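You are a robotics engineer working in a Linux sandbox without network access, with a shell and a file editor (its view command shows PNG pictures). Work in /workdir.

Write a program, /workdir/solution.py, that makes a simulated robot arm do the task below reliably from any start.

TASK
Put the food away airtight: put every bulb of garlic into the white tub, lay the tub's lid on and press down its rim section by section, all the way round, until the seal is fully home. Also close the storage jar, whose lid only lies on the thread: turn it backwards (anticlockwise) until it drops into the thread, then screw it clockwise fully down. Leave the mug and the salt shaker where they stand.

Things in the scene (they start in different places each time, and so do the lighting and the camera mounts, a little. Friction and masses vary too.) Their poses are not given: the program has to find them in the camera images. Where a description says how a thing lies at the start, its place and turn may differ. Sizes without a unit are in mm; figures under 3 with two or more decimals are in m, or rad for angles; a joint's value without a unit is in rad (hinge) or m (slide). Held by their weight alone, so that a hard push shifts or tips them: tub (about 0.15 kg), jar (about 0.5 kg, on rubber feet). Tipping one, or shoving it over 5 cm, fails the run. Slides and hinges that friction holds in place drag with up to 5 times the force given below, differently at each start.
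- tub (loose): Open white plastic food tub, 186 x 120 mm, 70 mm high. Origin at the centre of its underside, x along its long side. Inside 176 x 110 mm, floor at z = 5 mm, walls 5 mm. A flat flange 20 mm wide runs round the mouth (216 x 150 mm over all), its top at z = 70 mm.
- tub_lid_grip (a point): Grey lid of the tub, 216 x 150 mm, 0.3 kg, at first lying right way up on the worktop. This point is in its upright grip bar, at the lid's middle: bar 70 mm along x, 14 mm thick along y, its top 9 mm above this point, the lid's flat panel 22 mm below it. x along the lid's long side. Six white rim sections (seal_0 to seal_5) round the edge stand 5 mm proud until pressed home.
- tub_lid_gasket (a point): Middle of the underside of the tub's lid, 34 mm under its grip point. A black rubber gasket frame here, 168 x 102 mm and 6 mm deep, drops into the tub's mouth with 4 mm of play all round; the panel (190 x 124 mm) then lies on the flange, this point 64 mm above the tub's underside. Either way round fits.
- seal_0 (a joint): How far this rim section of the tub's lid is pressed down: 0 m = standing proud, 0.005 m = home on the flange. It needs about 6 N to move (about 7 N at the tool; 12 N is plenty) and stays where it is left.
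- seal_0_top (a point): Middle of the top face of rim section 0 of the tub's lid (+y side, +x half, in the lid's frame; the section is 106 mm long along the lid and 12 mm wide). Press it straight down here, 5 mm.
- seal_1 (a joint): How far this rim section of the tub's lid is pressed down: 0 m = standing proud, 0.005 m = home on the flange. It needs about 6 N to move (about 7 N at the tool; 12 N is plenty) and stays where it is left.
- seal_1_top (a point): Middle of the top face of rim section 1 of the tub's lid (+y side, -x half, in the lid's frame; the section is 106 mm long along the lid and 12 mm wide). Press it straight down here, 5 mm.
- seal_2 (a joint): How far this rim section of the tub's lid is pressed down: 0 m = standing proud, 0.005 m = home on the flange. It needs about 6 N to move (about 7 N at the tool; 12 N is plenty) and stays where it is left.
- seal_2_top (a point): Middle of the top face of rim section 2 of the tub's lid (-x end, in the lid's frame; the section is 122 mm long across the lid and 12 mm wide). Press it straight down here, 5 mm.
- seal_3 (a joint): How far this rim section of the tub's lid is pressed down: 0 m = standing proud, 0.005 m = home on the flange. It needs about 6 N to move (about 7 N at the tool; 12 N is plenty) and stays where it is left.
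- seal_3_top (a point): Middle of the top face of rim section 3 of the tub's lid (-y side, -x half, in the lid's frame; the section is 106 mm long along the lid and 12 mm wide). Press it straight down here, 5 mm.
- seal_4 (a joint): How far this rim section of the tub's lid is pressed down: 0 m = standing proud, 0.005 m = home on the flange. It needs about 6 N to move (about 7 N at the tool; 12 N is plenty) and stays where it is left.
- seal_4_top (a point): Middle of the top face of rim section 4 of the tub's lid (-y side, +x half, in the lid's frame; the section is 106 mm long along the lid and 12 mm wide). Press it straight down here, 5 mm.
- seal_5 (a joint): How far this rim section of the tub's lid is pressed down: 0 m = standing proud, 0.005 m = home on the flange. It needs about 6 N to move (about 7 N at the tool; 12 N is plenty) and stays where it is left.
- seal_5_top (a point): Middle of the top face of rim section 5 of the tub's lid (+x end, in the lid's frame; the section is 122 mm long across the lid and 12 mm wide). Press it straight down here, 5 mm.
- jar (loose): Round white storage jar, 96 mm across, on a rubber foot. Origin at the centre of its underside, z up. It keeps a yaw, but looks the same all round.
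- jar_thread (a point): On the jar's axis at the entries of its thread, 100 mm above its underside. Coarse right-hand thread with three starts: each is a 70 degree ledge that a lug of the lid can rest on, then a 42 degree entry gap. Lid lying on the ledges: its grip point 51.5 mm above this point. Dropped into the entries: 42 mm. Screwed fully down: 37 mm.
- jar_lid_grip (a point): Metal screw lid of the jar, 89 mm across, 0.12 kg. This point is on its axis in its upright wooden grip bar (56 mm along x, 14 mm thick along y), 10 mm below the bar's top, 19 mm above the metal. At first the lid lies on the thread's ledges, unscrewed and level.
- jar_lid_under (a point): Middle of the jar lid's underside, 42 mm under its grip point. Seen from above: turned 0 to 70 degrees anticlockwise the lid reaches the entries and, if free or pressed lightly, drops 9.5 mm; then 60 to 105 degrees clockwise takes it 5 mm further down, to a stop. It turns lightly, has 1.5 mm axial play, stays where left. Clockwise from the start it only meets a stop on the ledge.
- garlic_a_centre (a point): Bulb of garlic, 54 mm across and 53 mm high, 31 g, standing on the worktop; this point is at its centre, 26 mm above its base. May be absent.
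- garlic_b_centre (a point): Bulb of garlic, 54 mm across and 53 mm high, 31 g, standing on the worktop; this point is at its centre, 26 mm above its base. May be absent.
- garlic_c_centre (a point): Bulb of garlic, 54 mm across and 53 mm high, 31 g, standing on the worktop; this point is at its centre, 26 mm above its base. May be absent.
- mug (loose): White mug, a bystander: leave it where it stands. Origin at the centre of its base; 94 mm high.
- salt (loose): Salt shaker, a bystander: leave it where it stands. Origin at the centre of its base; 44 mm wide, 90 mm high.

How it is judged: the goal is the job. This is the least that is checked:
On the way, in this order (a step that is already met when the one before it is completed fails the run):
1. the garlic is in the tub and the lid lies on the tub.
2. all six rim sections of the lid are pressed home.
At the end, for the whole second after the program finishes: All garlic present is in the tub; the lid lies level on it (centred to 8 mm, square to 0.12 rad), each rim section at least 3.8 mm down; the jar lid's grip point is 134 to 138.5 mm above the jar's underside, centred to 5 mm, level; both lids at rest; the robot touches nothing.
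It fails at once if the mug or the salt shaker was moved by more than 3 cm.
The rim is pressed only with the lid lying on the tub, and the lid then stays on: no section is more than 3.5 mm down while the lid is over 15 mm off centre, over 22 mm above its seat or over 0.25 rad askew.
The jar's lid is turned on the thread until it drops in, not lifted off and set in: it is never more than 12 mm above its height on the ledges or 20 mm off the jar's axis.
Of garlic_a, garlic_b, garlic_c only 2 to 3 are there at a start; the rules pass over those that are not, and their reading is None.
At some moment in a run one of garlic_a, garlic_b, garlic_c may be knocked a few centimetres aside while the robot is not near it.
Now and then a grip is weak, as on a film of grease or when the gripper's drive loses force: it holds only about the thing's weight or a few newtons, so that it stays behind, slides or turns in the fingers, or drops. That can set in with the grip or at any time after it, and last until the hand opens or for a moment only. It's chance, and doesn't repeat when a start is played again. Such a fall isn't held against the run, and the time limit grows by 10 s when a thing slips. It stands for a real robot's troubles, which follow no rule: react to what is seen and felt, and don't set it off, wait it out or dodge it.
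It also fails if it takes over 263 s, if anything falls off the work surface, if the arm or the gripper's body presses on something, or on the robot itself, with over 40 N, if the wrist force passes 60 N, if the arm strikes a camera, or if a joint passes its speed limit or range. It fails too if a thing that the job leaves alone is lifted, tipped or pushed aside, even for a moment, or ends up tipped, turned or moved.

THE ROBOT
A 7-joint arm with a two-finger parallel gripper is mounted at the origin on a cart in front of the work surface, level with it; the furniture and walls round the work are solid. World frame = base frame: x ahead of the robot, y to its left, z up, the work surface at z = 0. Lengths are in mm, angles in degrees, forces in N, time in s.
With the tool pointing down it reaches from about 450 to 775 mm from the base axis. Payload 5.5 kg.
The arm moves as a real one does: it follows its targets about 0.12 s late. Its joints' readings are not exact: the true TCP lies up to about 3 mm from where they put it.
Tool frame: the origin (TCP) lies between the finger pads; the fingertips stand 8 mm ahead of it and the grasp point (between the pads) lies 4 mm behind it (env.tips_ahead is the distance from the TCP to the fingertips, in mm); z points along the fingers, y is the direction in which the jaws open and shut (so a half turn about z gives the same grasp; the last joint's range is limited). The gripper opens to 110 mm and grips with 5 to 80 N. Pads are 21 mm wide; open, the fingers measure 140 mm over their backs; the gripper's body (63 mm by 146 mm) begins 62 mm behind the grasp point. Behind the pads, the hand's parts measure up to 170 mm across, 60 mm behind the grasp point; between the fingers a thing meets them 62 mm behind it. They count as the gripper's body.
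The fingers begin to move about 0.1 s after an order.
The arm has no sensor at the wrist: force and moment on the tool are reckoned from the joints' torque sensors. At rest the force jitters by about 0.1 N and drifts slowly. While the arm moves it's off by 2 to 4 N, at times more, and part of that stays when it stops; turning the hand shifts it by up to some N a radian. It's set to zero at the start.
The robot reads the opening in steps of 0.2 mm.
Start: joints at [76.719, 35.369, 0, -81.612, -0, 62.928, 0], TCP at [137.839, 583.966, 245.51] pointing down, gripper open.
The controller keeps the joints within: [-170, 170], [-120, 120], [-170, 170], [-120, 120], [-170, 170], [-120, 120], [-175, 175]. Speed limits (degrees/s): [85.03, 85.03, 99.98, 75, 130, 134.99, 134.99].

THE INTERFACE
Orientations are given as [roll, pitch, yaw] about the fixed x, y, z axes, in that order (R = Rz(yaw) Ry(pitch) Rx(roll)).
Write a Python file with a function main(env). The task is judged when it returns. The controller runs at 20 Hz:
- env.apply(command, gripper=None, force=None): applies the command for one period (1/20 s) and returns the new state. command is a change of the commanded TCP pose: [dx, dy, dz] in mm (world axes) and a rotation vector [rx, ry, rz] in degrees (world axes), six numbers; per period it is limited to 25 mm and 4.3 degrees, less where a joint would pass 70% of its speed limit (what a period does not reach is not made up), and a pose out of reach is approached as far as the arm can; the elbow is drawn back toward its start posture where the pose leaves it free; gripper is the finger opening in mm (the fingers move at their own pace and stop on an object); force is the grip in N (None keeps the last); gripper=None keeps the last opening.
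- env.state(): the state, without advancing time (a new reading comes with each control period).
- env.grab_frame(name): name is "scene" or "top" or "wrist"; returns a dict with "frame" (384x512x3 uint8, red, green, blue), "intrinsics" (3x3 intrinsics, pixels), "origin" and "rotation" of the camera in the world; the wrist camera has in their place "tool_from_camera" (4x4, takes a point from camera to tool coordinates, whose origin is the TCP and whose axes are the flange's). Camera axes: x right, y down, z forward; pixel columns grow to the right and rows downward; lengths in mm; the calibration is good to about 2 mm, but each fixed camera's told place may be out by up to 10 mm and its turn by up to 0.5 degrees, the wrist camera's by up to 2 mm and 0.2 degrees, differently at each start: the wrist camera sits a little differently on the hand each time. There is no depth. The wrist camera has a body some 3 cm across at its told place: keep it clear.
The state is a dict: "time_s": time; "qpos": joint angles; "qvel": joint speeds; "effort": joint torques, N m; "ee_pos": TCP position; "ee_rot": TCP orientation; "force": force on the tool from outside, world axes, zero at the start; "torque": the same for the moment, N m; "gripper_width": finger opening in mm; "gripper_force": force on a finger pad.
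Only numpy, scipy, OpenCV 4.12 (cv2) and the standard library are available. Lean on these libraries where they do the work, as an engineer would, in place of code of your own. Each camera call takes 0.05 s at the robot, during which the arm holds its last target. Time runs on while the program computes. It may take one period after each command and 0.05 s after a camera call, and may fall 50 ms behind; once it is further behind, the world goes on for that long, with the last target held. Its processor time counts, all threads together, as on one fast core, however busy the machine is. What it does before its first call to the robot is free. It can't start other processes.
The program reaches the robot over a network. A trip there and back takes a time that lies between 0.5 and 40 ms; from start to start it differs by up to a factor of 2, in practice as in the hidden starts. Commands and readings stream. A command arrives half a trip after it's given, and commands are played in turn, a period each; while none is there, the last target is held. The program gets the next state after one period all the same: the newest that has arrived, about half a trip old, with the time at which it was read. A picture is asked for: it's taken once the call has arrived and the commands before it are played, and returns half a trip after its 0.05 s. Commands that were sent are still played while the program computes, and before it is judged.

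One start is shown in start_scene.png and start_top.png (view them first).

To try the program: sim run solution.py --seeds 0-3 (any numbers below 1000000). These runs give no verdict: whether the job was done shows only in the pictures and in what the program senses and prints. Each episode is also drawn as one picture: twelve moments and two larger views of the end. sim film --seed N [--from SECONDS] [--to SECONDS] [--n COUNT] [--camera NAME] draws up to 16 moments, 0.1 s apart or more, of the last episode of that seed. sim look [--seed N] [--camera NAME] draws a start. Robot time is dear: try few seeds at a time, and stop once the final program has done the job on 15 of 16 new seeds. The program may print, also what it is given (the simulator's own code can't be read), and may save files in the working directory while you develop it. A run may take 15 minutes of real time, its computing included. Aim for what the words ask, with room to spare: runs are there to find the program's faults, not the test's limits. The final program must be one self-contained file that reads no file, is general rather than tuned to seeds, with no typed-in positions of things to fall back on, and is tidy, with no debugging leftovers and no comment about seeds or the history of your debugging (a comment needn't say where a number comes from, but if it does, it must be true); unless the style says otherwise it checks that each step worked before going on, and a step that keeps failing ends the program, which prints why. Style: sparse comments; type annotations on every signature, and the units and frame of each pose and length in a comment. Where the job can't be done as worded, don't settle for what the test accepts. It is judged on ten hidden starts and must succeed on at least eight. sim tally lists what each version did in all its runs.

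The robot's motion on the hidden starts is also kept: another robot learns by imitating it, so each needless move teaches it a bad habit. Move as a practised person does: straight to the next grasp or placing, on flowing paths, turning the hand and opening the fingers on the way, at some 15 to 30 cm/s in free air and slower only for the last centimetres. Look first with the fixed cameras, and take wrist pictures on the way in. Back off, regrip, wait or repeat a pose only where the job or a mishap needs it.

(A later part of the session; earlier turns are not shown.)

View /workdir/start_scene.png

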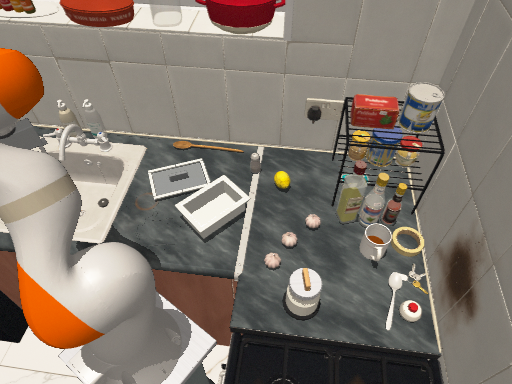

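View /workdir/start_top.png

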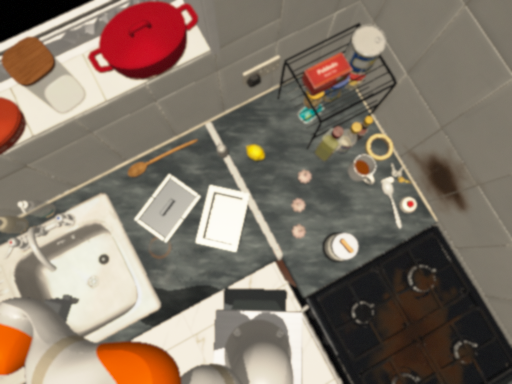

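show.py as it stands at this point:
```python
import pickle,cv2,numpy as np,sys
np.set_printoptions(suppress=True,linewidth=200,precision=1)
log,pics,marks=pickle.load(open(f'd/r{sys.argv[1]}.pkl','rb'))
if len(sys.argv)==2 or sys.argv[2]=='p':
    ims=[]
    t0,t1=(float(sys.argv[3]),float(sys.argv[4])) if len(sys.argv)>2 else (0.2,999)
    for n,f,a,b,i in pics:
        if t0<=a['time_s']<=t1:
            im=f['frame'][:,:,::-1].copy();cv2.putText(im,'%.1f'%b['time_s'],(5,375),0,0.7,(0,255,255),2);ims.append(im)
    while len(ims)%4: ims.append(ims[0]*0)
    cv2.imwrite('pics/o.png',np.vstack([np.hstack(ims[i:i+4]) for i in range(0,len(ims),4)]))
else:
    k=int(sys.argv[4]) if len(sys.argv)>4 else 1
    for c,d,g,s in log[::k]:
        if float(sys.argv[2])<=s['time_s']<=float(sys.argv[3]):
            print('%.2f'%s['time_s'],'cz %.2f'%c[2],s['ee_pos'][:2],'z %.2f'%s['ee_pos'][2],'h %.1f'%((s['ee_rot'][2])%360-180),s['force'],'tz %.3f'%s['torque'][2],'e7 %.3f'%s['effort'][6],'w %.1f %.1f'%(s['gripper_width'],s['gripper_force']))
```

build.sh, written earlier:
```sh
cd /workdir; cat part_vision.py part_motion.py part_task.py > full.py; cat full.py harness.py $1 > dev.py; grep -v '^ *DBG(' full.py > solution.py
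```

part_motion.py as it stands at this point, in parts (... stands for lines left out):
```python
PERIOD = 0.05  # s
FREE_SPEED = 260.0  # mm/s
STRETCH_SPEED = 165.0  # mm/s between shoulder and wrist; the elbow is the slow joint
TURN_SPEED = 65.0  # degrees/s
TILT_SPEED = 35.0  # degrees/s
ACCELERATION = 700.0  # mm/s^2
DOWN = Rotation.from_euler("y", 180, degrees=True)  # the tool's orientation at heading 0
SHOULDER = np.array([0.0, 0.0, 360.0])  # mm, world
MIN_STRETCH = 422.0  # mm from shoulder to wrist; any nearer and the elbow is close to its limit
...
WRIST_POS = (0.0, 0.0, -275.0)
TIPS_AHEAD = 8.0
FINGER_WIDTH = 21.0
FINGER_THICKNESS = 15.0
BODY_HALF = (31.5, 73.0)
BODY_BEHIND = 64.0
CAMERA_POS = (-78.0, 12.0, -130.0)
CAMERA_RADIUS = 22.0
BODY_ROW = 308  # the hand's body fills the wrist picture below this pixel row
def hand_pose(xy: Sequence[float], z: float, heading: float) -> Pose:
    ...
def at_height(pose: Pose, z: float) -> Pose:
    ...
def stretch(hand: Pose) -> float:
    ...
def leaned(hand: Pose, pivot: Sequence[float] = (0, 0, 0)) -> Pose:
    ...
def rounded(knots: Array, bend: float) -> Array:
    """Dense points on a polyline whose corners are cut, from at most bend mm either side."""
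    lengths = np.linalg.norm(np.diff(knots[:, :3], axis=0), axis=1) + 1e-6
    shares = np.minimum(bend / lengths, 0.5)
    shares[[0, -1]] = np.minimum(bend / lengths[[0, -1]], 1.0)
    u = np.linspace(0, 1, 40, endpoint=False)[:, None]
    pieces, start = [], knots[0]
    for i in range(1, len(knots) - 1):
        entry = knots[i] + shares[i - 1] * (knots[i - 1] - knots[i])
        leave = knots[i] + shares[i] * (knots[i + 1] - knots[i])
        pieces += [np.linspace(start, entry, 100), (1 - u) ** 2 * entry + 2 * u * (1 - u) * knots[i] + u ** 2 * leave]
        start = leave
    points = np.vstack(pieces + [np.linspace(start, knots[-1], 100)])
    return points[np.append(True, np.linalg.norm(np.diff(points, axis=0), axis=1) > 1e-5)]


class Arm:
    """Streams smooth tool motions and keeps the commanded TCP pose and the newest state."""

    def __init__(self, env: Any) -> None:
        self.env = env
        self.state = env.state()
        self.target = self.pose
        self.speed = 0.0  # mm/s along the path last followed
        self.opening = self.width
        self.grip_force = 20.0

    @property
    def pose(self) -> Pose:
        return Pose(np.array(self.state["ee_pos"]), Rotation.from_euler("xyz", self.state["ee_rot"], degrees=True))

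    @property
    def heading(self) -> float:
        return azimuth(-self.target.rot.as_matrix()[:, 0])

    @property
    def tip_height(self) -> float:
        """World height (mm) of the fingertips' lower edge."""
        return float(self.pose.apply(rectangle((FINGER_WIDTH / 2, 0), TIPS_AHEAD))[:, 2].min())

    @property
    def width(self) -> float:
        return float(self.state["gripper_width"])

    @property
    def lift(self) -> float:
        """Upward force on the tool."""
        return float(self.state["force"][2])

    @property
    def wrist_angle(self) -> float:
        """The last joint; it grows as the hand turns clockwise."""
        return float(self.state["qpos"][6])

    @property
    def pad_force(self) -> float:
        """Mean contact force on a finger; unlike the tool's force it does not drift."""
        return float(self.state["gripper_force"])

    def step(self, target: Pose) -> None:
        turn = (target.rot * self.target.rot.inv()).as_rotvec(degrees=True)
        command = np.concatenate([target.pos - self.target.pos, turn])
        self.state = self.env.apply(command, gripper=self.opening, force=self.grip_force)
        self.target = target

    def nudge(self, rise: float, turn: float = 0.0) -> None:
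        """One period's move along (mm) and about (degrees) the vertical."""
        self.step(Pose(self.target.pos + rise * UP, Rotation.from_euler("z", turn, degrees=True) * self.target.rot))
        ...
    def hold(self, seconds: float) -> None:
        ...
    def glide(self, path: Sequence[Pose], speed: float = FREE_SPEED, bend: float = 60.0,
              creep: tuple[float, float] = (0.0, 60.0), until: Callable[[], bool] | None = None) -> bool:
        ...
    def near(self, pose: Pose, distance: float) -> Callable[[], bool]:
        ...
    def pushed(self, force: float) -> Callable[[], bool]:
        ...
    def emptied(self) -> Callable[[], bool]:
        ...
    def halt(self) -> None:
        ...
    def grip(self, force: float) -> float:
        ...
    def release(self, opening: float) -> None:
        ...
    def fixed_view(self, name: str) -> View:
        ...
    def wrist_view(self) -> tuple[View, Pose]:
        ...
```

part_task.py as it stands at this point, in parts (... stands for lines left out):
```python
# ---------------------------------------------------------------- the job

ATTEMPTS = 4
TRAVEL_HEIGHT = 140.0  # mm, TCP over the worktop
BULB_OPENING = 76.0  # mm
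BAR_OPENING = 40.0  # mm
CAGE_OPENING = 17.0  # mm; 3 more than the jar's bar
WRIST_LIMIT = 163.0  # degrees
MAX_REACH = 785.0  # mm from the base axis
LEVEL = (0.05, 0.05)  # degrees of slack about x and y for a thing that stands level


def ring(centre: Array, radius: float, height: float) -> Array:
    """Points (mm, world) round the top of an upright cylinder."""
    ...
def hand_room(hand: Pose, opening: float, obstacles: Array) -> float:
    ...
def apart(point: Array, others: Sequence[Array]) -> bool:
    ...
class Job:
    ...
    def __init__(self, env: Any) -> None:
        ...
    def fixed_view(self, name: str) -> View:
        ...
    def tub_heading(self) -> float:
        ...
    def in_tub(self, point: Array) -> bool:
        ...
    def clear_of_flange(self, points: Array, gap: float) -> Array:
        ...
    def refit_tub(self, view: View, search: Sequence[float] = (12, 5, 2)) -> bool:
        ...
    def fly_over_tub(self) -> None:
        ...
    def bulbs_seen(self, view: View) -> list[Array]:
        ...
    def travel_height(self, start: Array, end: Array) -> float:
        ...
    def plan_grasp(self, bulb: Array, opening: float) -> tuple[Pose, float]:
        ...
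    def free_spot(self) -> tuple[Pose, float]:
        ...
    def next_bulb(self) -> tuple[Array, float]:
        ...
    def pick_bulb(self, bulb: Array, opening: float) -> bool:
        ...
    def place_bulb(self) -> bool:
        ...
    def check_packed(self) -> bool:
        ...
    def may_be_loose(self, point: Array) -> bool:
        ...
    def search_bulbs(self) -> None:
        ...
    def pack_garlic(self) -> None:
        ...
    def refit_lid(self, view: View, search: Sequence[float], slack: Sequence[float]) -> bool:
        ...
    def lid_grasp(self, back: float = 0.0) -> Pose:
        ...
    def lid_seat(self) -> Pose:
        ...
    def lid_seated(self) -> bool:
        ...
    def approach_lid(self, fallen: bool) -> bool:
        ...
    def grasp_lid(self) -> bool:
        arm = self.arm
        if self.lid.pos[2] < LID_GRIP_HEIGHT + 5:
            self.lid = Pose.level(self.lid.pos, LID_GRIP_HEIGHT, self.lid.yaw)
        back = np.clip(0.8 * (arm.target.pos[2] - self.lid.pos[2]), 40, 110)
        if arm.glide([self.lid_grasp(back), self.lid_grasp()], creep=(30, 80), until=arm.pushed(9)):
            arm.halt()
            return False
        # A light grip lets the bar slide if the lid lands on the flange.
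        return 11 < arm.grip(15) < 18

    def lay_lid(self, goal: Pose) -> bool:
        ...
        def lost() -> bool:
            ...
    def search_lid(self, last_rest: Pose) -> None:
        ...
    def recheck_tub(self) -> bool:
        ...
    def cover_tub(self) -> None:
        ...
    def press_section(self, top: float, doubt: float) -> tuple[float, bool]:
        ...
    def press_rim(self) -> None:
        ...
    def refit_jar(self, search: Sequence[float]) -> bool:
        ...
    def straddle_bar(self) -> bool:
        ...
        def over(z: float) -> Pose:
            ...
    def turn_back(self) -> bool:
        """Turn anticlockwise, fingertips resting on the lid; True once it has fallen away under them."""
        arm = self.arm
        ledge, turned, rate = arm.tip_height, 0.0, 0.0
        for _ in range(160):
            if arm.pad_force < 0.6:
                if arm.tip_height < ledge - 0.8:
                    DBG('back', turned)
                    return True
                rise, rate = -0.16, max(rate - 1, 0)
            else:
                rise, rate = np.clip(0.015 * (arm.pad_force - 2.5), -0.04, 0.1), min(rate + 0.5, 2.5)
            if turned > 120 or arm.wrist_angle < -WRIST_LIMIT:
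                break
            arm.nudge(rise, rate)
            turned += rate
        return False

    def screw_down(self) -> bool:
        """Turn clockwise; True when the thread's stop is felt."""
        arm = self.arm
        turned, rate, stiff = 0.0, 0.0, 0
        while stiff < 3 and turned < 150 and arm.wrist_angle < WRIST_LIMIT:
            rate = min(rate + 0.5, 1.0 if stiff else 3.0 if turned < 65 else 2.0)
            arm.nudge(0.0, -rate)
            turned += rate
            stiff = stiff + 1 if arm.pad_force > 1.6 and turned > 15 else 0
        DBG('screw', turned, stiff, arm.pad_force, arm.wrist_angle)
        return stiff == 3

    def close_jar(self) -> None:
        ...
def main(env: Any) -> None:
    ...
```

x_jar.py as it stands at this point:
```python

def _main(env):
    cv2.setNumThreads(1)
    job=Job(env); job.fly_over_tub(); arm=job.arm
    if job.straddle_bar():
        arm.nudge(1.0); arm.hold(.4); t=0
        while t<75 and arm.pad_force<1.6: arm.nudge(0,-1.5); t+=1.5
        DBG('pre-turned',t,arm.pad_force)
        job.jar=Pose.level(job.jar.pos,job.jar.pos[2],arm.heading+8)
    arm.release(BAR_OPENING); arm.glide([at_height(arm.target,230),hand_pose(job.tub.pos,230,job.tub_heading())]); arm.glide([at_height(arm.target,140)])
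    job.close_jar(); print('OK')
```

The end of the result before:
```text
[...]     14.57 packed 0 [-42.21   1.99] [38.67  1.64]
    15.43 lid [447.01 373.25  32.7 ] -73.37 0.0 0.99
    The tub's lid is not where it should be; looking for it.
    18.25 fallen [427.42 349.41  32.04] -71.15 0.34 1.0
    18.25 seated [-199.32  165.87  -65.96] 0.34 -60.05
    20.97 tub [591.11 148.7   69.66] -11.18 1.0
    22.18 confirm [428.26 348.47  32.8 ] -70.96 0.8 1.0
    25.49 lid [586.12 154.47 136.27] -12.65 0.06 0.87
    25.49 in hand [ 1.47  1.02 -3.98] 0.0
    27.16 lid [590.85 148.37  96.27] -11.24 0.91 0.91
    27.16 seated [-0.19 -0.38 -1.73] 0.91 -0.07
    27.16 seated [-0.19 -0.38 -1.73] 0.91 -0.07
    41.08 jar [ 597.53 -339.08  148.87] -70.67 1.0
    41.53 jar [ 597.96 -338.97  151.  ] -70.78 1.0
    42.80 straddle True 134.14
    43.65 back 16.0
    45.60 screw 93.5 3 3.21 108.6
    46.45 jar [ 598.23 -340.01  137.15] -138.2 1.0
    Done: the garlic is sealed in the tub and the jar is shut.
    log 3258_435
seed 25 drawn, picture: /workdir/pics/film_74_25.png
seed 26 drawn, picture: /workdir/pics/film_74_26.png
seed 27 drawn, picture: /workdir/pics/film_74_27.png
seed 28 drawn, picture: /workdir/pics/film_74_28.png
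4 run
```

```bash
cd /workdir; python3 show.py 3317_215 p 41 53; python3 show.py 3317_215 43 51.2 4; python3 - <<'E'
exec(open('t5.py').read())
l=load('3317_215')[0]
lim=np.array([85.03, 85.03, 99.98, 75, 130, 134.99, 134.99])
for x in l:
    r=np.abs(x[3]['qvel'])/lim
    if r.max()>.62: print(round(x[3]['time_s'],2),r.argmax(),r.max().round(2),np.array(x[3]['qpos']).round())
E
```

View /workdir/pics/o.png

```text
43.17 cz 141.75 [ 417.7 -362.9] z 142.36 h 50.1 [-1.4 -0.2  0.5] tz 0.276 e7 0.267 w 25.9 0.0
43.37 cz 141.88 [ 417.8 -363. ] z 141.69 h 50.1 [-0.9  0.1  4.9] tz 0.176 e7 -0.100 w 25.9 2.2
43.57 cz 141.68 [ 417.8 -363. ] z 141.93 h 52.8 [0.6 0.8 0.3] tz -0.125 e7 -0.528 w 17.7 0.6
43.77 cz 141.48 [ 417.8 -363.1] z 141.69 h 56.5 [-0.6 -0.   4. ] tz 0.026 e7 -0.694 w 16.9 2.3
43.97 cz 141.48 [ 417.8 -363.2] z 141.68 h 62.7 [ 0.7 -2.   4. ] tz -0.161 e7 -0.696 w 16.9 2.5
44.17 cz 141.14 [ 417.7 -363. ] z 141.42 h 72.2 [ 1.2 -0.1 -1.5] tz -0.158 e7 1.177 w 16.9 0.3
44.37 cz 140.90 [ 417.8 -363.1] z 141.12 h 76.0 [ 2.3 -0.2  0.6] tz -0.253 e7 -0.980 w 16.9 1.0
44.57 cz 140.85 [ 417.9 -363.1] z 141.05 h 82.2 [ 2.3 -1.7  3.5] tz -0.096 e7 -0.652 w 16.9 2.4
44.77 cz 140.85 [ 418.  -363.2] z 141.05 h 92.0 [ 2.1 -0.5  3.7] tz -0.119 e7 -0.247 w 16.9 2.8
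44.97 cz 140.86 [ 418.  -363.1] z 141.03 h 102.0 [2.7 0.3 1.3] tz -0.259 e7 -0.383 w 16.9 2.2
45.17 cz 140.88 [ 417.9 -362.9] z 140.94 h 112.0 [2.8 1.4 1.8] tz -0.294 e7 -0.382 w 17.2 3.9
45.37 cz 141.02 [ 417.7 -362.9] z 140.97 h 122.0 [ 0.3  1.3 -0.5] tz -0.342 e7 -0.427 w 17.2 4.8
45.57 cz 141.14 [ 417.7 -362.9] z 141.06 h 132.0 [-0.4  1.6 -1.9] tz -0.340 e7 -0.349 w 17.2 4.0
45.77 cz 141.16 [ 417.7 -362.9] z 141.12 h 139.8 [ 0.3  2.3 -0.9] tz -0.454 e7 0.696 w 21.8 0.0
45.97 cz 144.66 [ 417.7 -362.9] z 141.34 h 140.6 [ 0.3  2.  -1.5] tz -0.419 e7 -0.400 w 39.7 0.0
46.17 cz 172.30 [ 417.6 -362.8] z 153.39 h 140.6 [ 0.5  0.5 -3.1] tz -0.125 e7 -0.214 w 39.9 0.0
46.37 cz 193.95 [ 417.8 -363. ] z 182.86 h 140.6 [ 0.7 -0.  -0.2] tz -0.020 e7 0.067 w 39.9 0.0
46.63 cz 195.26 [ 417.7 -363. ] z 194.85 h 140.7 [-0.3  1.9 -0.3] tz -0.371 e7 -0.686 w 39.9 0.0
46.83 cz 197.33 [ 417.7 -362.7] z 195.81 h 143.8 [-0.4  1.  -2. ] tz -0.176 e7 -0.180 w 39.9 0.0
47.03 cz 201.03 [ 417.3 -361.9] z 197.07 h 151.7 [-1.5  0.8 -1. ] tz -0.190 e7 -0.016 w 39.9 0.0
47.23 cz 204.86 [ 416.8 -360.5] z 197.78 h 159.9 [ 1.2  2.1 -1.9] tz -0.370 e7 -0.336 w 39.9 0.0
47.43 cz 208.70 [ 416.6 -358.4] z 198.24 h 168.1 [-1.6  1.5 -1.3] tz -0.380 e7 -1.866 w 39.9 0.0
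47.70 cz 211.07 [ 416.9 -355.8] z 198.86 h 176.3 [ 0.9  0.3 -0.7] tz 0.032 e7 -3.927 w 39.9 0.0
47.90 cz 211.93 [ 417.9 -353.7] z 199.12 h -179.0 [-1.3  0.8 -1.7] tz -0.277 e7 -5.687 w 39.9 0.0
48.10 cz 212.72 [ 421.2 -346.9] z 200.45 h -175.3 [ 1.  -0.5 -0.4] tz -0.059 e7 -7.274 w 39.9 0.0
48.30 cz 213.43 [ 418.3 -323.6] z 201.46 h -171.0 [-0.8  1.1  0.1] tz -0.287 e7 -8.435 w 39.9 0.0
48.50 cz 214.04 [ 412.8 -291.7] z 203.96 h -165.6 [ 0.3  0.5 -0.5] tz -0.033 e7 -8.246 w 39.9 0.0
48.70 cz 214.55 [ 406.8 -259.2] z 206.88 h -160.0 [-0.4  0.5 -1.6] tz -0.152 e7 -8.368 w 39.9 0.0
48.90 cz 214.94 [ 399.6 -227.4] z 210.62 h -154.3 [-0.4  0.5 -0.9] tz -0.122 e7 -8.323 w 39.9 0.0
49.10 cz 215.19 [ 391.4 -196.8] z 214.99 h -148.5 [-0.5  0.1 -0.2] tz -0.130 e7 -8.330 w 39.9 0.0
49.30 cz 215.27 [ 382.5 -166.8] z 218.90 h -142.5 [-0.4  0.5 -1.8] tz -0.124 e7 -8.317 w 39.9 0.0
49.50 cz 215.15 [ 373.1 -137.6] z 222.49 h -136.6 [-2.6 -0.4 -1. ] tz -0.218 e7 -8.429 w 39.9 0.0
49.70 cz 214.76 [ 374.4 -106.7] z 231.29 h -130.9 [-1.1 -0.1 -0.6] tz -0.235 e7 -8.430 w 39.9 0.0
49.90 cz 214.03 [376.  -74.7] z 240.56 h -125.3 [-0.3 -0.8 -0.6] tz -0.095 e7 -8.292 w 39.9 0.0
50.10 cz 212.82 [375.5 -42.5] z 248.97 h -119.7 [-0.1 -0.2 -0.9] tz -0.054 e7 -8.234 w 39.9 0.0
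50.30 cz 210.85 [372.5 -10.1] z 256.36 h -114.1 [-0.7 -0.1 -2.3] tz -0.191 e7 -8.389 w 39.9 0.0
50.50 cz 207.43 [367.3  22.2] z 262.49 h -108.5 [-1.7 -0.6 -1.3] tz -0.378 e7 -8.525 w 39.9 0.0
50.70 cz 200.02 [360.1  54.3] z 266.34 h -102.9 [-0.7  1.2 -0.8] tz -0.068 e7 -8.240 w 39.9 0.0
46.93 2 0.62 [ -61.   36.   28.  -93.  -20.   56. -174.]
46.98 2 0.67 [ -63.   37.   31.  -93.  -22.   56. -174.]
47.03 2 0.68 [ -65.   38.   35.  -93.  -25.   57. -174.]
47.08 2 0.69 [ -67.   39.   38.  -93.  -27.   58. -174.]
47.13 2 0.7 [ -70.   40.   42.  -93.  -30.   59. -174.]
47.18 2 0.7 [ -72.   41.   45.  -93.  -33.   60. -174.]
47.23 2 0.7 [ -74.   43.   49.  -93.  -36.   61. -175.]
47.28 2 0.7 [ -76.   45.   52.  -93.  -39.   63. -175.]
47.33 2 0.7 [ -77.   46.   56.  -93.  -41.   64. -175.]
47.38 2 0.7 [ -79.   48.   59.  -93.  -44.   66. -175.]
47.43 2 0.7 [ -80.   50.   63.  -93.  -48.   68. -175.]
47.48 2 0.7 [ -82.   53.   66.  -93.  -51.   70. -175.]
47.53 2 0.7 [ -83.   55.   70.  -93.  -54.   73. -175.]
47.8 1 0.65 [ -86.   67.   83.  -93.  -67.   84. -175.]
47.85 1 0.68 [ -86.   70.   86.  -93.  -69.   87. -175.]
47.9 1 0.69 [ -86.   73.   89.  -93.  -72.   90. -175.]
47.95 1 0.7 [ -86.   76.   92.  -93.  -75.   93. -175.]
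48.0 1 0.7 [ -86.   79.   95.  -93.  -78.   96. -175.]
48.05 1 0.7 [ -85.   82.   98.  -93.  -81.   99. -175.]
48.1 1 0.7 [ -84.   85.  101.  -93.  -83.  102. -175.]
48.15 1 0.67 [ -83.   88.  104.  -94.  -86.  106. -175.]
```

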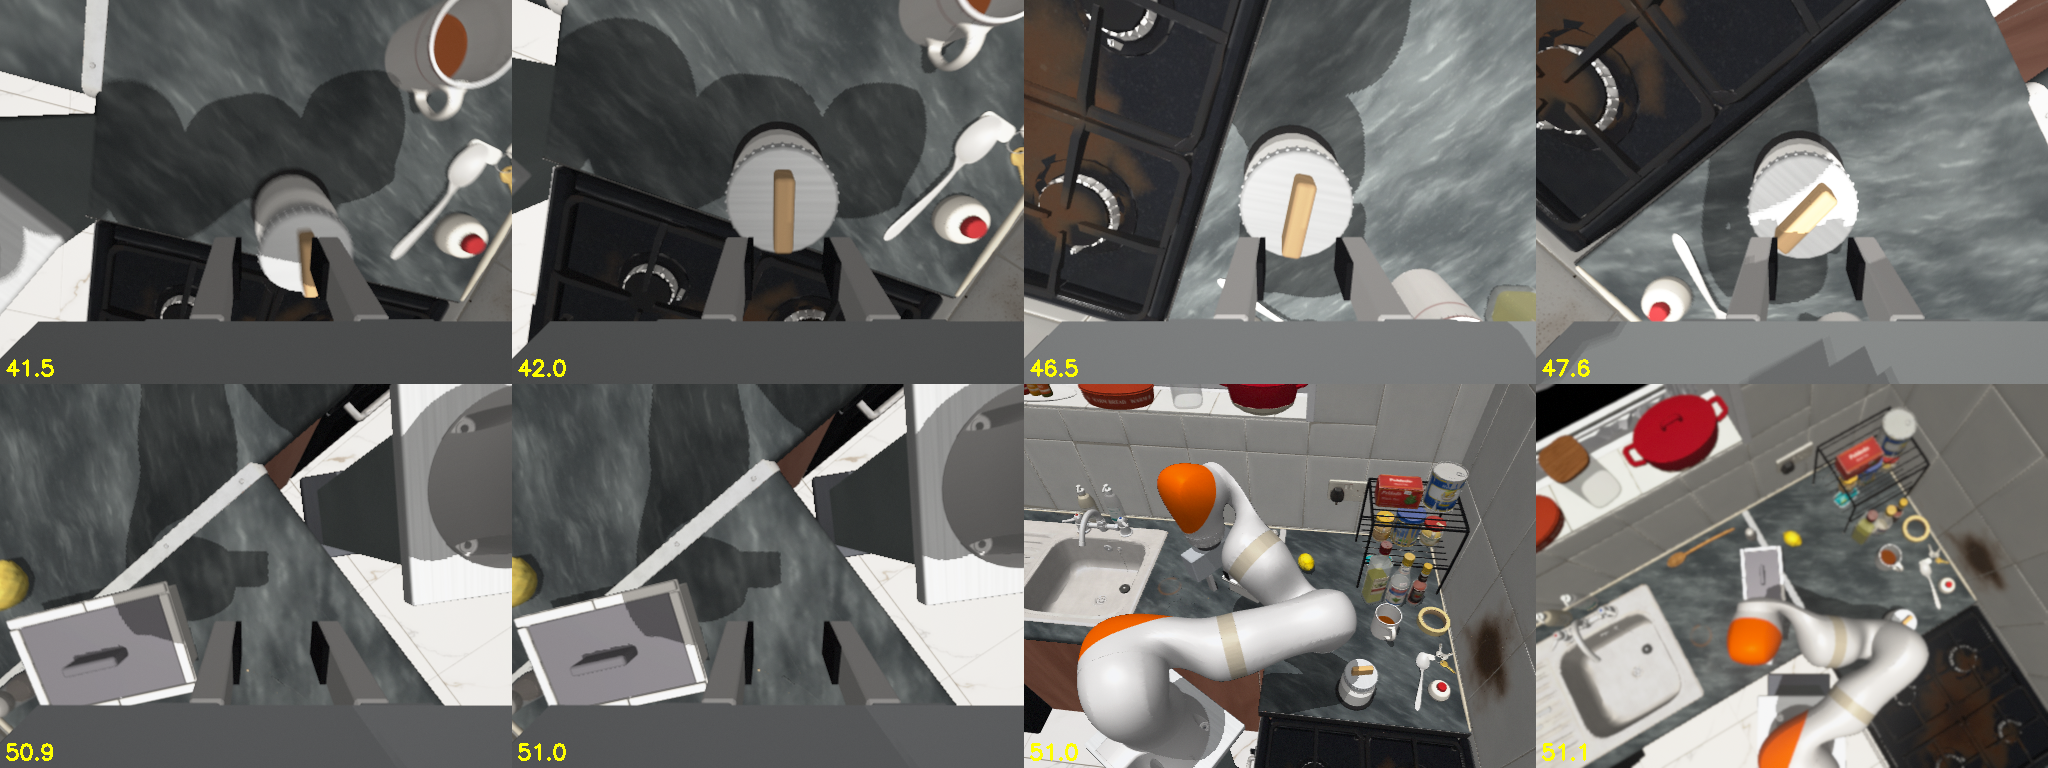

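```bash
cd /workdir; python3 show.py 3317_215 43.3 45.8 1; sim film --seed 26 --from 43.6 --to 45.8 --n 12 --camera wrist; echo; python3 show.py 3465_429 43.4 46.2 1
```

```text
43.32 cz 141.88 [ 417.8 -363. ] z 141.69 h 50.1 [-0.8  0.1  5.5] tz 0.199 e7 0.203 w 25.9 2.4
43.37 cz 141.88 [ 417.8 -363. ] z 141.69 h 50.1 [-0.9  0.1  4.9] tz 0.176 e7 -0.100 w 25.9 2.2
43.42 cz 141.87 [ 417.7 -363. ] z 141.80 h 50.2 [-1.  -0.1  3. ] tz 0.122 e7 -0.612 w 25.9 1.1
43.47 cz 141.85 [ 417.8 -363. ] z 141.89 h 50.7 [ 2.3 -2.1  3.3] tz 0.020 e7 -0.957 w 22.3 2.0
43.52 cz 141.84 [ 418.  -363.3] z 142.09 h 51.5 [-0.1  0.9  0.3] tz -0.077 e7 -1.183 w 18.9 0.0
43.57 cz 141.68 [ 417.8 -363. ] z 141.93 h 52.8 [0.6 0.8 0.3] tz -0.125 e7 -0.528 w 17.7 0.6
43.62 cz 141.52 [ 417.7 -363. ] z 141.87 h 54.2 [ 1.4 -0.3  1.6] tz -0.286 e7 0.672 w 17.2 0.9
43.67 cz 141.50 [ 417.7 -363. ] z 141.79 h 55.2 [ 0.5 -0.1  3.3] tz -0.141 e7 0.767 w 17.2 1.5
43.72 cz 141.48 [ 417.8 -363.1] z 141.72 h 55.8 [-0.4 -0.1  3.9] tz 0.017 e7 -0.128 w 16.9 2.1
43.77 cz 141.48 [ 417.8 -363.1] z 141.69 h 56.5 [-0.6 -0.   4. ] tz 0.026 e7 -0.694 w 16.9 2.3
43.82 cz 141.48 [ 417.8 -363.1] z 141.68 h 57.4 [-0.6 -0.9  4.1] tz 0.027 e7 -0.985 w 16.9 2.5
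43.87 cz 141.48 [ 417.8 -363.2] z 141.67 h 58.8 [-1.6 -1.9  5.2] tz 0.215 e7 -0.889 w 16.9 2.5
43.92 cz 141.48 [ 417.8 -363.2] z 141.68 h 60.6 [ 1.1 -2.5  5.3] tz -0.236 e7 -1.167 w 16.9 2.8
43.97 cz 141.48 [ 417.8 -363.2] z 141.68 h 62.7 [ 0.7 -2.   4. ] tz -0.161 e7 -0.696 w 16.9 2.5
44.02 cz 141.48 [ 417.8 -363.2] z 141.64 h 65.1 [ 0.8 -2.7  2.4] tz -0.119 e7 -0.368 w 16.9 1.2
44.07 cz 141.46 [ 417.7 -363. ] z 141.55 h 67.5 [ 0.6  0.4 -1.1] tz -0.169 e7 -0.388 w 16.9 0.1
44.12 cz 141.30 [ 417.7 -363. ] z 141.48 h 70.0 [ 0.2  0.1 -1.3] tz -0.064 e7 0.322 w 16.9 0.0
44.17 cz 141.14 [ 417.7 -363. ] z 141.42 h 72.2 [ 1.2 -0.1 -1.5] tz -0.158 e7 1.177 w 16.9 0.3
44.22 cz 140.98 [ 417.7 -363. ] z 141.36 h 73.9 [ 1.9 -0.7 -0.4] tz -0.182 e7 1.385 w 16.9 0.6
44.27 cz 140.95 [ 417.8 -363.1] z 141.26 h 74.8 [ 1.1 -0.4  0.9] tz -0.017 e7 0.829 w 16.9 0.8
44.32 cz 140.93 [ 417.8 -363.1] z 141.16 h 75.4 [ 1.8 -0.4  0.9] tz -0.157 e7 -0.328 w 16.9 0.9
44.37 cz 140.90 [ 417.8 -363.1] z 141.12 h 76.0 [ 2.3 -0.2  0.6] tz -0.253 e7 -0.980 w 16.9 1.0
44.42 cz 140.88 [ 417.9 -363.1] z 141.07 h 76.9 [1.4 0.2 0.6] tz -0.083 e7 -1.068 w 16.9 1.1
44.47 cz 140.86 [ 417.9 -363.1] z 141.05 h 78.3 [ 1.7 -0.1  1.1] tz -0.157 e7 -1.276 w 16.9 2.0
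44.52 cz 140.85 [ 417.9 -363.1] z 141.05 h 80.1 [ 1.8 -0.4  3.1] tz -0.150 e7 -1.073 w 16.9 2.2
44.57 cz 140.85 [ 417.9 -363.1] z 141.05 h 82.2 [ 2.3 -1.7  3.5] tz -0.096 e7 -0.652 w 16.9 2.4
44.62 cz 140.85 [ 418.  -363.2] z 141.05 h 84.6 [ 2.2 -1.2  3.2] tz -0.101 e7 -0.347 w 16.9 2.6
44.67 cz 140.85 [ 418.  -363.2] z 141.04 h 87.0 [ 1.6 -2.7  3.2] tz 0.130 e7 -0.041 w 16.9 2.6
44.72 cz 140.85 [ 418.  -363.1] z 141.04 h 89.5 [ 1.6 -1.2  1.8] tz 0.025 e7 -0.128 w 16.9 2.3
44.77 cz 140.85 [ 418.  -363.2] z 141.05 h 92.0 [ 2.1 -0.5  3.7] tz -0.119 e7 -0.247 w 16.9 2.8
44.82 cz 140.85 [ 418.  -363.1] z 141.04 h 94.5 [2.9 0.1 1.9] tz -0.269 e7 -0.363 w 16.9 2.3
44.87 cz 140.85 [ 418.  -363.1] z 141.03 h 97.0 [ 3.7 -0.5  3.1] tz -0.313 e7 -0.377 w 16.9 2.7
44.92 cz 140.85 [ 418.  -363.1] z 141.04 h 99.5 [4.1 0.4 2.4] tz -0.497 e7 -0.595 w 16.9 2.8
44.97 cz 140.86 [ 418.  -363.1] z 141.03 h 102.0 [2.7 0.3 1.3] tz -0.259 e7 -0.383 w 16.9 2.2
45.02 cz 140.85 [ 418.  -363.1] z 141.02 h 104.5 [ 2.2 -0.1  1.8] tz -0.181 e7 -0.278 w 16.9 2.7
45.07 cz 140.85 [ 418.  -363.1] z 141.04 h 107.0 [2.8 0.3 2.9] tz -0.200 e7 -0.331 w 16.9 3.6
45.12 cz 140.87 [ 417.9 -363. ] z 140.97 h 109.5 [2.  2.6 0.7] tz -0.406 e7 -0.487 w 17.2 3.4
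45.17 cz 140.88 [ 417.9 -362.9] z 140.94 h 112.0 [2.8 1.4 1.8] tz -0.294 e7 -0.382 w 17.2 3.9
45.22 cz 140.90 [ 417.8 -362.9] z 140.92 h 114.5 [1.3 1.4 1.1] tz -0.380 e7 -0.506 w 17.2 5.1
45.27 cz 140.94 [ 417.8 -362.9] z 140.93 h 117.0 [1.5 2.  1.5] tz -0.504 e7 -0.628 w 17.2 5.0
45.32 cz 140.98 [ 417.7 -362.9] z 140.94 h 119.5 [0.8 1.5 1. ] tz -0.418 e7 -0.512 w 17.2 5.0
45.37 cz 141.02 [ 417.7 -362.9] z 140.97 h 122.0 [ 0.3  1.3 -0.5] tz -0.342 e7 -0.427 w 17.2 4.8
45.42 cz 141.05 [ 417.7 -362.9] z 140.99 h 124.5 [ 1.1  1.8 -1.5] tz -0.552 e7 -0.614 w 17.2 4.5
45.47 cz 141.08 [ 417.7 -362.9] z 141.01 h 127.0 [-0.3  1.2  0.2] tz -0.332 e7 -0.360 w 17.2 4.3
45.52 cz 141.11 [ 417.7 -362.9] z 141.03 h 129.5 [-0.6  1.  -1.7] tz -0.210 e7 -0.219 w 17.2 4.2
45.57 cz 141.14 [ 417.7 -362.9] z 141.06 h 132.0 [-0.4  1.6 -1.9] tz -0.340 e7 -0.349 w 17.2 4.0
45.62 cz 141.16 [ 417.7 -362.9] z 141.07 h 134.5 [-0.   1.3 -1. ] tz -0.344 e7 -0.213 w 17.2 3.9
45.67 cz 141.16 [ 417.7 -362.9] z 141.09 h 137.0 [ 0.6  0.8 -0.6] tz -0.249 e7 1.075 w 17.2 3.8
45.72 cz 141.16 [ 417.7 -362.9] z 141.10 h 138.9 [ 0.9  2.2 -0.9] tz -0.517 e7 1.673 w 17.2 3.7
45.77 cz 141.16 [ 417.7 -362.9] z 141.12 h 139.8 [ 0.3  2.3 -0.9] tz -0.454 e7 0.696 w 21.8 0.0
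picture: /workdir/pics/part_5_26.png

43.42 cz 141.25 [ 455.8 -301.1] z 141.87 h 37.2 [-0.8 -1.   1.6] tz 0.026 e7 0.024 w 25.9 0.6
43.47 cz 141.87 [ 455.8 -301.1] z 141.68 h 37.2 [-1.3 -0.8  4.5] tz 0.010 e7 0.035 w 25.9 2.1
43.52 cz 141.86 [ 455.8 -301.1] z 141.66 h 37.2 [-1.8 -0.4  4.1] tz -0.004 e7 -0.247 w 25.9 1.9
43.57 cz 141.85 [ 455.8 -301.1] z 141.78 h 37.3 [-1.7 -0.5  2. ] tz -0.030 e7 -0.749 w 25.9 0.8
43.62 cz 141.83 [ 455.8 -301.2] z 141.86 h 37.7 [-0.4 -1.9  1.2] tz -0.017 e7 -1.015 w 22.3 0.7
43.67 cz 141.80 [ 455.8 -301.2] z 141.88 h 38.5 [-1.2 -1.6  0. ] tz -0.009 e7 -1.134 w 18.9 0.7
43.72 cz 141.78 [ 455.8 -301.1] z 141.86 h 39.8 [-0.7 -0.9 -0. ] tz 0.000 e7 -1.167 w 17.7 0.7
43.77 cz 141.75 [ 455.8 -301.1] z 141.84 h 41.6 [-0.5 -1.2  0.7] tz 0.007 e7 -0.943 w 17.2 0.8
43.82 cz 141.72 [ 455.8 -301.1] z 141.80 h 43.8 [-1.2 -0.3 -0.4] tz -0.022 e7 -0.548 w 17.2 0.0
43.87 cz 141.56 [ 455.8 -301.1] z 141.75 h 46.1 [-1.3  0.4  0.7] tz -0.023 e7 0.216 w 16.9 0.0
43.92 cz 141.40 [ 455.8 -301.1] z 141.70 h 48.3 [-2.1 -0.1  1.5] tz -0.027 e7 1.204 w 16.9 0.0
43.97 cz 141.24 [ 455.8 -301.1] z 141.59 h 49.9 [-0.9 -0.6  1.4] tz -0.001 e7 1.585 w 16.9 0.0
44.02 cz 141.08 [ 455.8 -301.1] z 141.46 h 50.9 [-2.2  0.9  2.2] tz -0.046 e7 1.040 w 16.9 0.0
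44.07 cz 140.92 [ 455.7 -301.1] z 141.31 h 51.3 [-1.4 -0.5  1.2] tz 0.006 e7 0.520 w 16.9 0.0
44.12 cz 140.76 [ 455.8 -301.1] z 141.15 h 51.5 [-1.4 -0.4  1.9] tz -0.016 e7 0.223 w 16.9 0.0
44.17 cz 140.60 [ 455.8 -301.1] z 140.99 h 51.6 [-0.9 -0.7  1.3] tz -0.006 e7 0.116 w 16.9 0.0
44.22 cz 140.44 [ 455.8 -301.1] z 140.83 h 51.6 [-1.1 -0.1  1.2] tz -0.009 e7 0.007 w 16.9 0.0
44.27 cz 140.44 [ 455.8 -301.1] z 140.68 h 51.7 [-1.1  0.1  1.5] tz -0.015 e7 0.248 w 16.9 0.0
44.32 cz 140.44 [ 455.7 -301.1] z 140.54 h 51.5 [-0.8  0.1  1.7] tz -0.009 e7 0.721 w 16.9 0.0
44.37 cz 140.44 [ 455.7 -301.1] z 140.48 h 51.1 [-1.3  0.3  1.2] tz -0.037 e7 0.958 w 16.9 0.0
44.42 cz 140.44 [ 455.7 -301.1] z 140.45 h 50.3 [-1.9  0.   1.2] tz -0.033 e7 1.085 w 16.9 0.0
44.47 cz 140.44 [ 455.7 -301.1] z 140.44 h 49.0 [-1.4 -0.6  1.8] tz 0.004 e7 1.175 w 16.9 0.0
44.52 cz 140.44 [ 455.7 -301.1] z 140.43 h 47.2 [-2.6  1.1  1.1] tz -0.057 e7 1.135 w 16.9 0.1
44.57 cz 140.44 [ 455.7 -301.1] z 140.41 h 44.9 [-3.   0.1  0.2] tz -0.033 e7 0.950 w 16.9 0.1
44.62 cz 140.44 [ 455.7 -301.1] z 140.41 h 42.3 [-3.8 -0.8  0.5] tz 0.020 e7 0.596 w 16.9 0.7
44.67 cz 140.44 [ 455.7 -301.1] z 140.40 h 39.4 [-3.  -1.5  2.4] tz 0.071 e7 0.384 w 16.9 0.9
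44.72 cz 140.44 [ 455.6 -301.1] z 140.40 h 36.5 [-3.8 -1.3  0.4] tz 0.059 e7 0.238 w 16.9 1.0
44.77 cz 140.44 [ 455.6 -301. ] z 140.40 h 33.5 [-2.8 -1.   0.9] tz 0.066 e7 0.207 w 16.9 1.1
44.82 cz 140.44 [ 455.6 -301. ] z 140.39 h 30.5 [-3.1 -2.2  0.1] tz 0.082 e7 0.206 w 16.9 0.6
44.87 cz 140.44 [ 455.7 -301. ] z 140.38 h 27.6 [-2.2 -0.7  0.8] tz 0.029 e7 0.205 w 16.9 0.3
44.92 cz 140.44 [ 455.7 -301. ] z 140.38 h 24.6 [-3.  -1.4  0.4] tz 0.049 e7 0.230 w 16.9 0.2
44.97 cz 140.44 [ 455.7 -301. ] z 140.39 h 21.6 [-4.7 -1.7  0.3] tz 0.045 e7 0.203 w 16.9 0.1
45.02 cz 140.44 [ 455.7 -301.1] z 140.39 h 18.6 [-3.9 -0.5 -0.2] tz 0.022 e7 0.158 w 16.9 0.1
45.07 cz 140.44 [ 455.7 -301.1] z 140.40 h 15.6 [-4.  -1.5 -0.2] tz 0.073 e7 0.190 w 16.9 0.1
45.12 cz 140.44 [ 455.7 -301. ] z 140.40 h 12.6 [-3.8 -1.3 -0.5] tz 0.066 e7 0.190 w 16.9 0.1
45.17 cz 140.44 [ 455.7 -301.1] z 140.40 h 9.6 [-4.1 -1.4 -0.6] tz 0.078 e7 0.204 w 16.9 0.2
45.22 cz 140.44 [ 455.7 -301.1] z 140.39 h 6.6 [-4.1 -2.  -1.2] tz 0.100 e7 0.261 w 16.9 0.2
45.27 cz 140.44 [ 455.7 -301.1] z 140.40 h 3.6 [-3.2 -1.5  0.4] tz 0.083 e7 0.197 w 16.9 0.2
45.32 cz 140.44 [ 455.7 -301.1] z 140.39 h 0.6 [-4.  -1.7  0.4] tz 0.100 e7 0.220 w 16.9 0.1
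45.37 cz 140.44 [ 455.7 -301.1] z 140.40 h -2.4 [-5.4 -2.2 -1.5] tz 0.139 e7 0.272 w 16.9 0.3
45.42 cz 140.44 [ 455.7 -301.1] z 140.40 h -5.4 [-4.4 -1.3 -1.2] tz 0.102 e7 0.231 w 16.9 0.3
45.47 cz 140.44 [ 455.7 -301.1] z 140.40 h -8.4 [-4.7 -1.9 -0.5] tz 0.136 e7 0.259 w 16.9 0.3
45.52 cz 140.44 [ 455.7 -301.1] z 140.40 h -11.4 [-4.4 -0.9  0.2] tz 0.096 e7 -0.269 w 16.9 0.2
45.57 cz 140.44 [ 455.7 -301.1] z 140.40 h -14.2 [-4.4 -0.3  0.1] tz 0.080 e7 -0.744 w 16.9 0.1
45.62 cz 140.44 [ 455.7 -301.1] z 140.41 h -16.6 [-5.5 -1.  -0. ] tz 0.126 e7 -0.253 w 16.9 0.1
45.67 cz 140.44 [ 455.8 -301.1] z 140.42 h -18.8 [-5.1 -2.   0.8] tz 0.150 e7 0.020 w 16.9 0.1
45.72 cz 140.44 [ 455.7 -301.1] z 140.42 h -20.8 [-5.5 -1.8  1.7] tz 0.167 e7 0.178 w 16.9 0.2
45.77 cz 140.44 [ 455.7 -301.1] z 140.42 h -22.9 [-5.2 -0.7  0.7] tz 0.143 e7 0.209 w 16.9 0.3
45.82 cz 140.44 [ 455.7 -301. ] z 140.41 h -24.9 [-6.2 -0.2  1.3] tz 0.155 e7 0.209 w 16.9 0.4
45.87 cz 140.44 [ 455.7 -301. ] z 140.41 h -26.9 [-5.6 -0.8  0.2] tz 0.168 e7 0.192 w 16.9 0.4
45.92 cz 140.44 [ 455.7 -301. ] z 140.41 h -28.9 [-5.9 -0.7  0. ] tz 0.174 e7 0.269 w 16.9 0.4
45.97 cz 140.44 [ 455.7 -301. ] z 140.41 h -30.9 [-6.9 -0.5  0.3] tz 0.188 e7 0.280 w 16.9 0.4
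46.02 cz 140.44 [ 455.7 -301. ] z 140.41 h -32.9 [-5.3  0.2 -0. ] tz 0.235 e7 0.328 w 16.9 2.4
46.07 cz 140.44 [ 455.8 -301. ] z 140.45 h -34.9 [-5.1 -0.1  0.4] tz 0.249 e7 -0.217 w 16.9 2.8
46.12 cz 140.44 [ 455.8 -301. ] z 140.42 h -36.7 [-6.   0.1  0.4] tz 0.237 e7 -0.629 w 16.9 3.0
46.17 cz 140.44 [ 455.8 -301. ] z 140.41 h -38.0 [-5.8  0.7  0. ] tz 0.229 e7 -0.694 w 16.9 3.0
```

```bash
cd /workdir; python3 - <<'E'
def rep(f,pairs):
    s=open(f).read()
    for a,b in pairs:
        assert s.count(a)==1,(f,a,s.count(a))
        s=s.replace(a,b)
    open(f,'w').write(s)
s=open('part_motion.py').read()
rep('part_motion.py',[(s[s.index("    def wrist_angle"):s.index("    @property\n    def pad_force")],'''    def twist(self) -> float:
        """How far the hand is turned anticlockwise from the radial heading; the last joint takes this up."""
        return wrap(self.heading - azimuth(self.target.pos))

'''),
('''        self.target = target

''','''        self.target = target
        if np.linalg.norm(self.pose.pos - target.pos) > 90:
            raise Failure("the arm does not follow its path")

''')])
s=open('part_task.py').read()
rep('part_task.py',[("WRIST_LIMIT = 163.0  # degrees","MAX_TWIST = 167.0  # degrees"),
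("arm.wrist_angle < WRIST_LIMIT","arm.twist > -MAX_TWIST"),
("arm.pad_force, arm.wrist_angle)","arm.pad_force, arm.twist)"),
(s[s.index("        ledge, turned, rate = arm.tip"):s.index("    def screw_down")],'''        ledge, turned, rate, resting = arm.tip_height, 0.0, 0.0, True
        for _ in range(160):
            if arm.tip_height < ledge - 0.8:
                DBG('back', turned)
                return True
            # The bar also touches the pads from the side, though more lightly and not while easing back.
            resting = arm.pad_force > (0.6 if resting else 1.8)
            if resting:
                rise, rate = np.clip(0.015 * (arm.pad_force - 2.5), -0.04, 0.1), min(rate + 0.5, 2.5)
            else:
                rise, rate = -0.16, max(rate - 1, -1)
            if turned > 100 or arm.twist + rate > MAX_TWIST:
                break
            arm.nudge(rise, rate)
            turned += rate
        return False

'''),
("if self.lid.pos[2] < LID_GRIP_HEIGHT + 5:","if self.lid.pos[2] < LID_GRIP_HEIGHT + 12 and self.lid.tilt < 4:")])
E
sed -i 's/job.close_jar(); print/job.close_jar(); print/' x_jar.py
cat > x_jar2.py <<'E'

def _main(env):
    cv2.setNumThreads(1)
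    job=Job(env); job.fly_over_tub(); job.arm.glide([hand_pose(job.tub.pos,140,job.tub_heading())])
    job.close_jar(); print('OK')
E
sh build.sh x_jar2.py; sim run dev.py --seeds 26,17,18,13 | grep -v "  bulb"; sh build.sh x_jar.py; sim run dev.py --seeds 26,8 | grep -v "  bulb"
```

```text
seed 26: ran (13.07 s, 0.19 s of it while the program computed)
  peaks (forces smoothed over 0.04 s; joint_speed as a share of its limit): {'wrist_N': 8.6, 'joint_speed': 0.39}
  printed:
    2.66 tub [587.08 137.28  72.81] 3.41 0.7
    5.42 jar [ 414.26 -370.57  140.6 ] 50.04 0.97
    6.04 jar [ 417.92 -362.57  151.37] 50.13 1.0
    7.41 straddle True 133.69
    8.71 back 22.0
    10.66 screw 93.5 3 2.99 19.57
    11.51 jar [ 417.96 -360.68  137.6 ] -11.08 1.0
    OK
    log 3317_215
seed 17: ran (12.52 s, 0.29 s of it while the program computed)
  peaks (forces smoothed over 0.04 s; joint_speed as a share of its limit): {'wrist_N': 4.64, 'joint_speed': 0.46}
  printed:
    2.61 tub [499.3  123.61  71.64] -3.31 0.99
    5.33 jar [ 541.75 -387.09  154.82] 68.46 1.0
    5.79 jar [ 542.01 -389.97  153.9 ] 68.3 1.0
    7.11 straddle True 134.0
    8.21 back 30.0
    10.11 screw 91.5 3 3.16 42.54
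    10.96 jar [ 542.38 -389.62  139.93] 16.73 1.0
    OK
    log 3513_532
seed 18: ran (12.57 s, 0.29 s of it while the program computed)
  peaks (forces smoothed over 0.04 s; joint_speed as a share of its limit): {'wrist_N': 7.16, 'joint_speed': 0.56}
  printed:
    2.37 tub [444.53 180.47  71.95] -9.63 0.97
    4.92 jar [ 519.66 -312.33  149.95] -96.93 1.0
    5.44 jar [ 520.22 -311.09  152.41] -97.09 1.0
    6.76 straddle True 133.91
    8.26 back 31.5
    10.16 screw 91.5 3 3.88 53.79
    11.01 jar [ 519.52 -310.75  138.71] 33.23 1.0
    OK
    log 3285_313
seed 13: ran (11.67 s, 0.38 s of it while the program computed)
  peaks (forces smoothed over 0.04 s; joint_speed as a share of its limit): {'wrist_N': 4.15, 'joint_speed': 0.41}
  printed:
    3.01 tub [525.38  56.03  71.86] -5.61 0.99
    5.42 jar [ 523.64 -374.08  151.29] -67.46 1.0
    5.88 jar [ 523.85 -375.67  154.8 ] -67.84 1.0
    7.15 straddle True 133.92
    7.75 back -4.0
    9.25 screw 75.5 3 2.66 -111.7
    10.10 jar [ 523.58 -374.8   138.88] -137.39 1.0
    OK
    log 3566_310
seed 13 drawn, picture: /workdir/pics/film_78_13.png
seed 17 drawn, picture: /workdir/pics/film_78_17.png
seed 18 drawn, picture: /workdir/pics/film_78_18.png
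seed 26 drawn, picture: /workdir/pics/film_78_26.png
4 run
seed 26: ran (30.89 s, 0.28 s of it while the program computed)
  peaks (forces smoothed over 0.04 s; joint_speed as a share of its limit): {'wrist_N': 8.6, 'joint_speed': 0.43}
  printed:
    2.75 tub [587.11 137.22  72.75] 3.43 0.7
    4.82 jar [ 416.65 -367.02  148.18] 50.14 0.93
    5.43 jar [ 418.   -362.25  152.41] 50.18 1.0
    6.80 straddle True 133.68
    9.10 pre-turned 55.5 1.65
    14.95 jar [ 415.06 -363.98  146.95] 12.33 0.53
    15.41 jar [ 416.99 -360.24  152.85] 3.68 1.0
    16.77 straddle True 133.68
    20.18 jar [ 420.4  -359.78  142.04] 94.42 1.0
    The jar's lid is not down yet; taking it again.
    21.34 jar [ 417.55 -359.29  140.28] 93.77 1.0
    25.01 jar [ 420.29 -353.98  142.77] 94.33 1.0
    26.02 straddle False 129.13
    28.48 screw 113.5 3 2.98 -159.07
    29.32 jar [ 420.26 -355.6   137.8 ] 170.83 1.0
    OK
    log 3317_215
seed 8: ran (24.57 s, 0.27 s of it while the program computed)
  peaks (forces smoothed over 0.04 s; joint_speed as a share of its limit): {'wrist_N': 6.97, 'joint_speed': 0.43}
  printed:
    2.58 tub [444.06 103.25  71.18] 6.27 0.93
    4.10 jar [ 460.15 -259.13  144.37] 50.67 1.0
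    4.62 jar [ 460.55 -256.85  150.69] 49.11 1.0
    5.98 straddle True 133.46
    8.78 pre-turned 70.5 1.65
    13.38 jar [ 457.7  -255.13  141.37] -12.7 0.99
    13.79 jar [ 460.16 -254.27  151.79] -12.55 1.0
    15.21 straddle True 133.47
    18.21 jar [ 463.59 -256.9   140.81] 81.14 1.0
    The jar's lid is not down yet; taking it again.
    18.52 jar [ 463.72 -257.32  139.52] 81.11 1.0
    18.94 jar [ 463.24 -257.01  141.37] 81.16 1.0
    19.65 straddle False 130.04
    22.15 screw 114.0 3 2.68 -3.82
    23.00 jar [ 464.12 -255.58  137.03] -22.79 1.0
    OK
    log 3317_482
seed 8 drawn, picture: /workdir/pics/film_80_8.png
seed 26 drawn, picture: /workdir/pics/film_80_26.png
2 run
```

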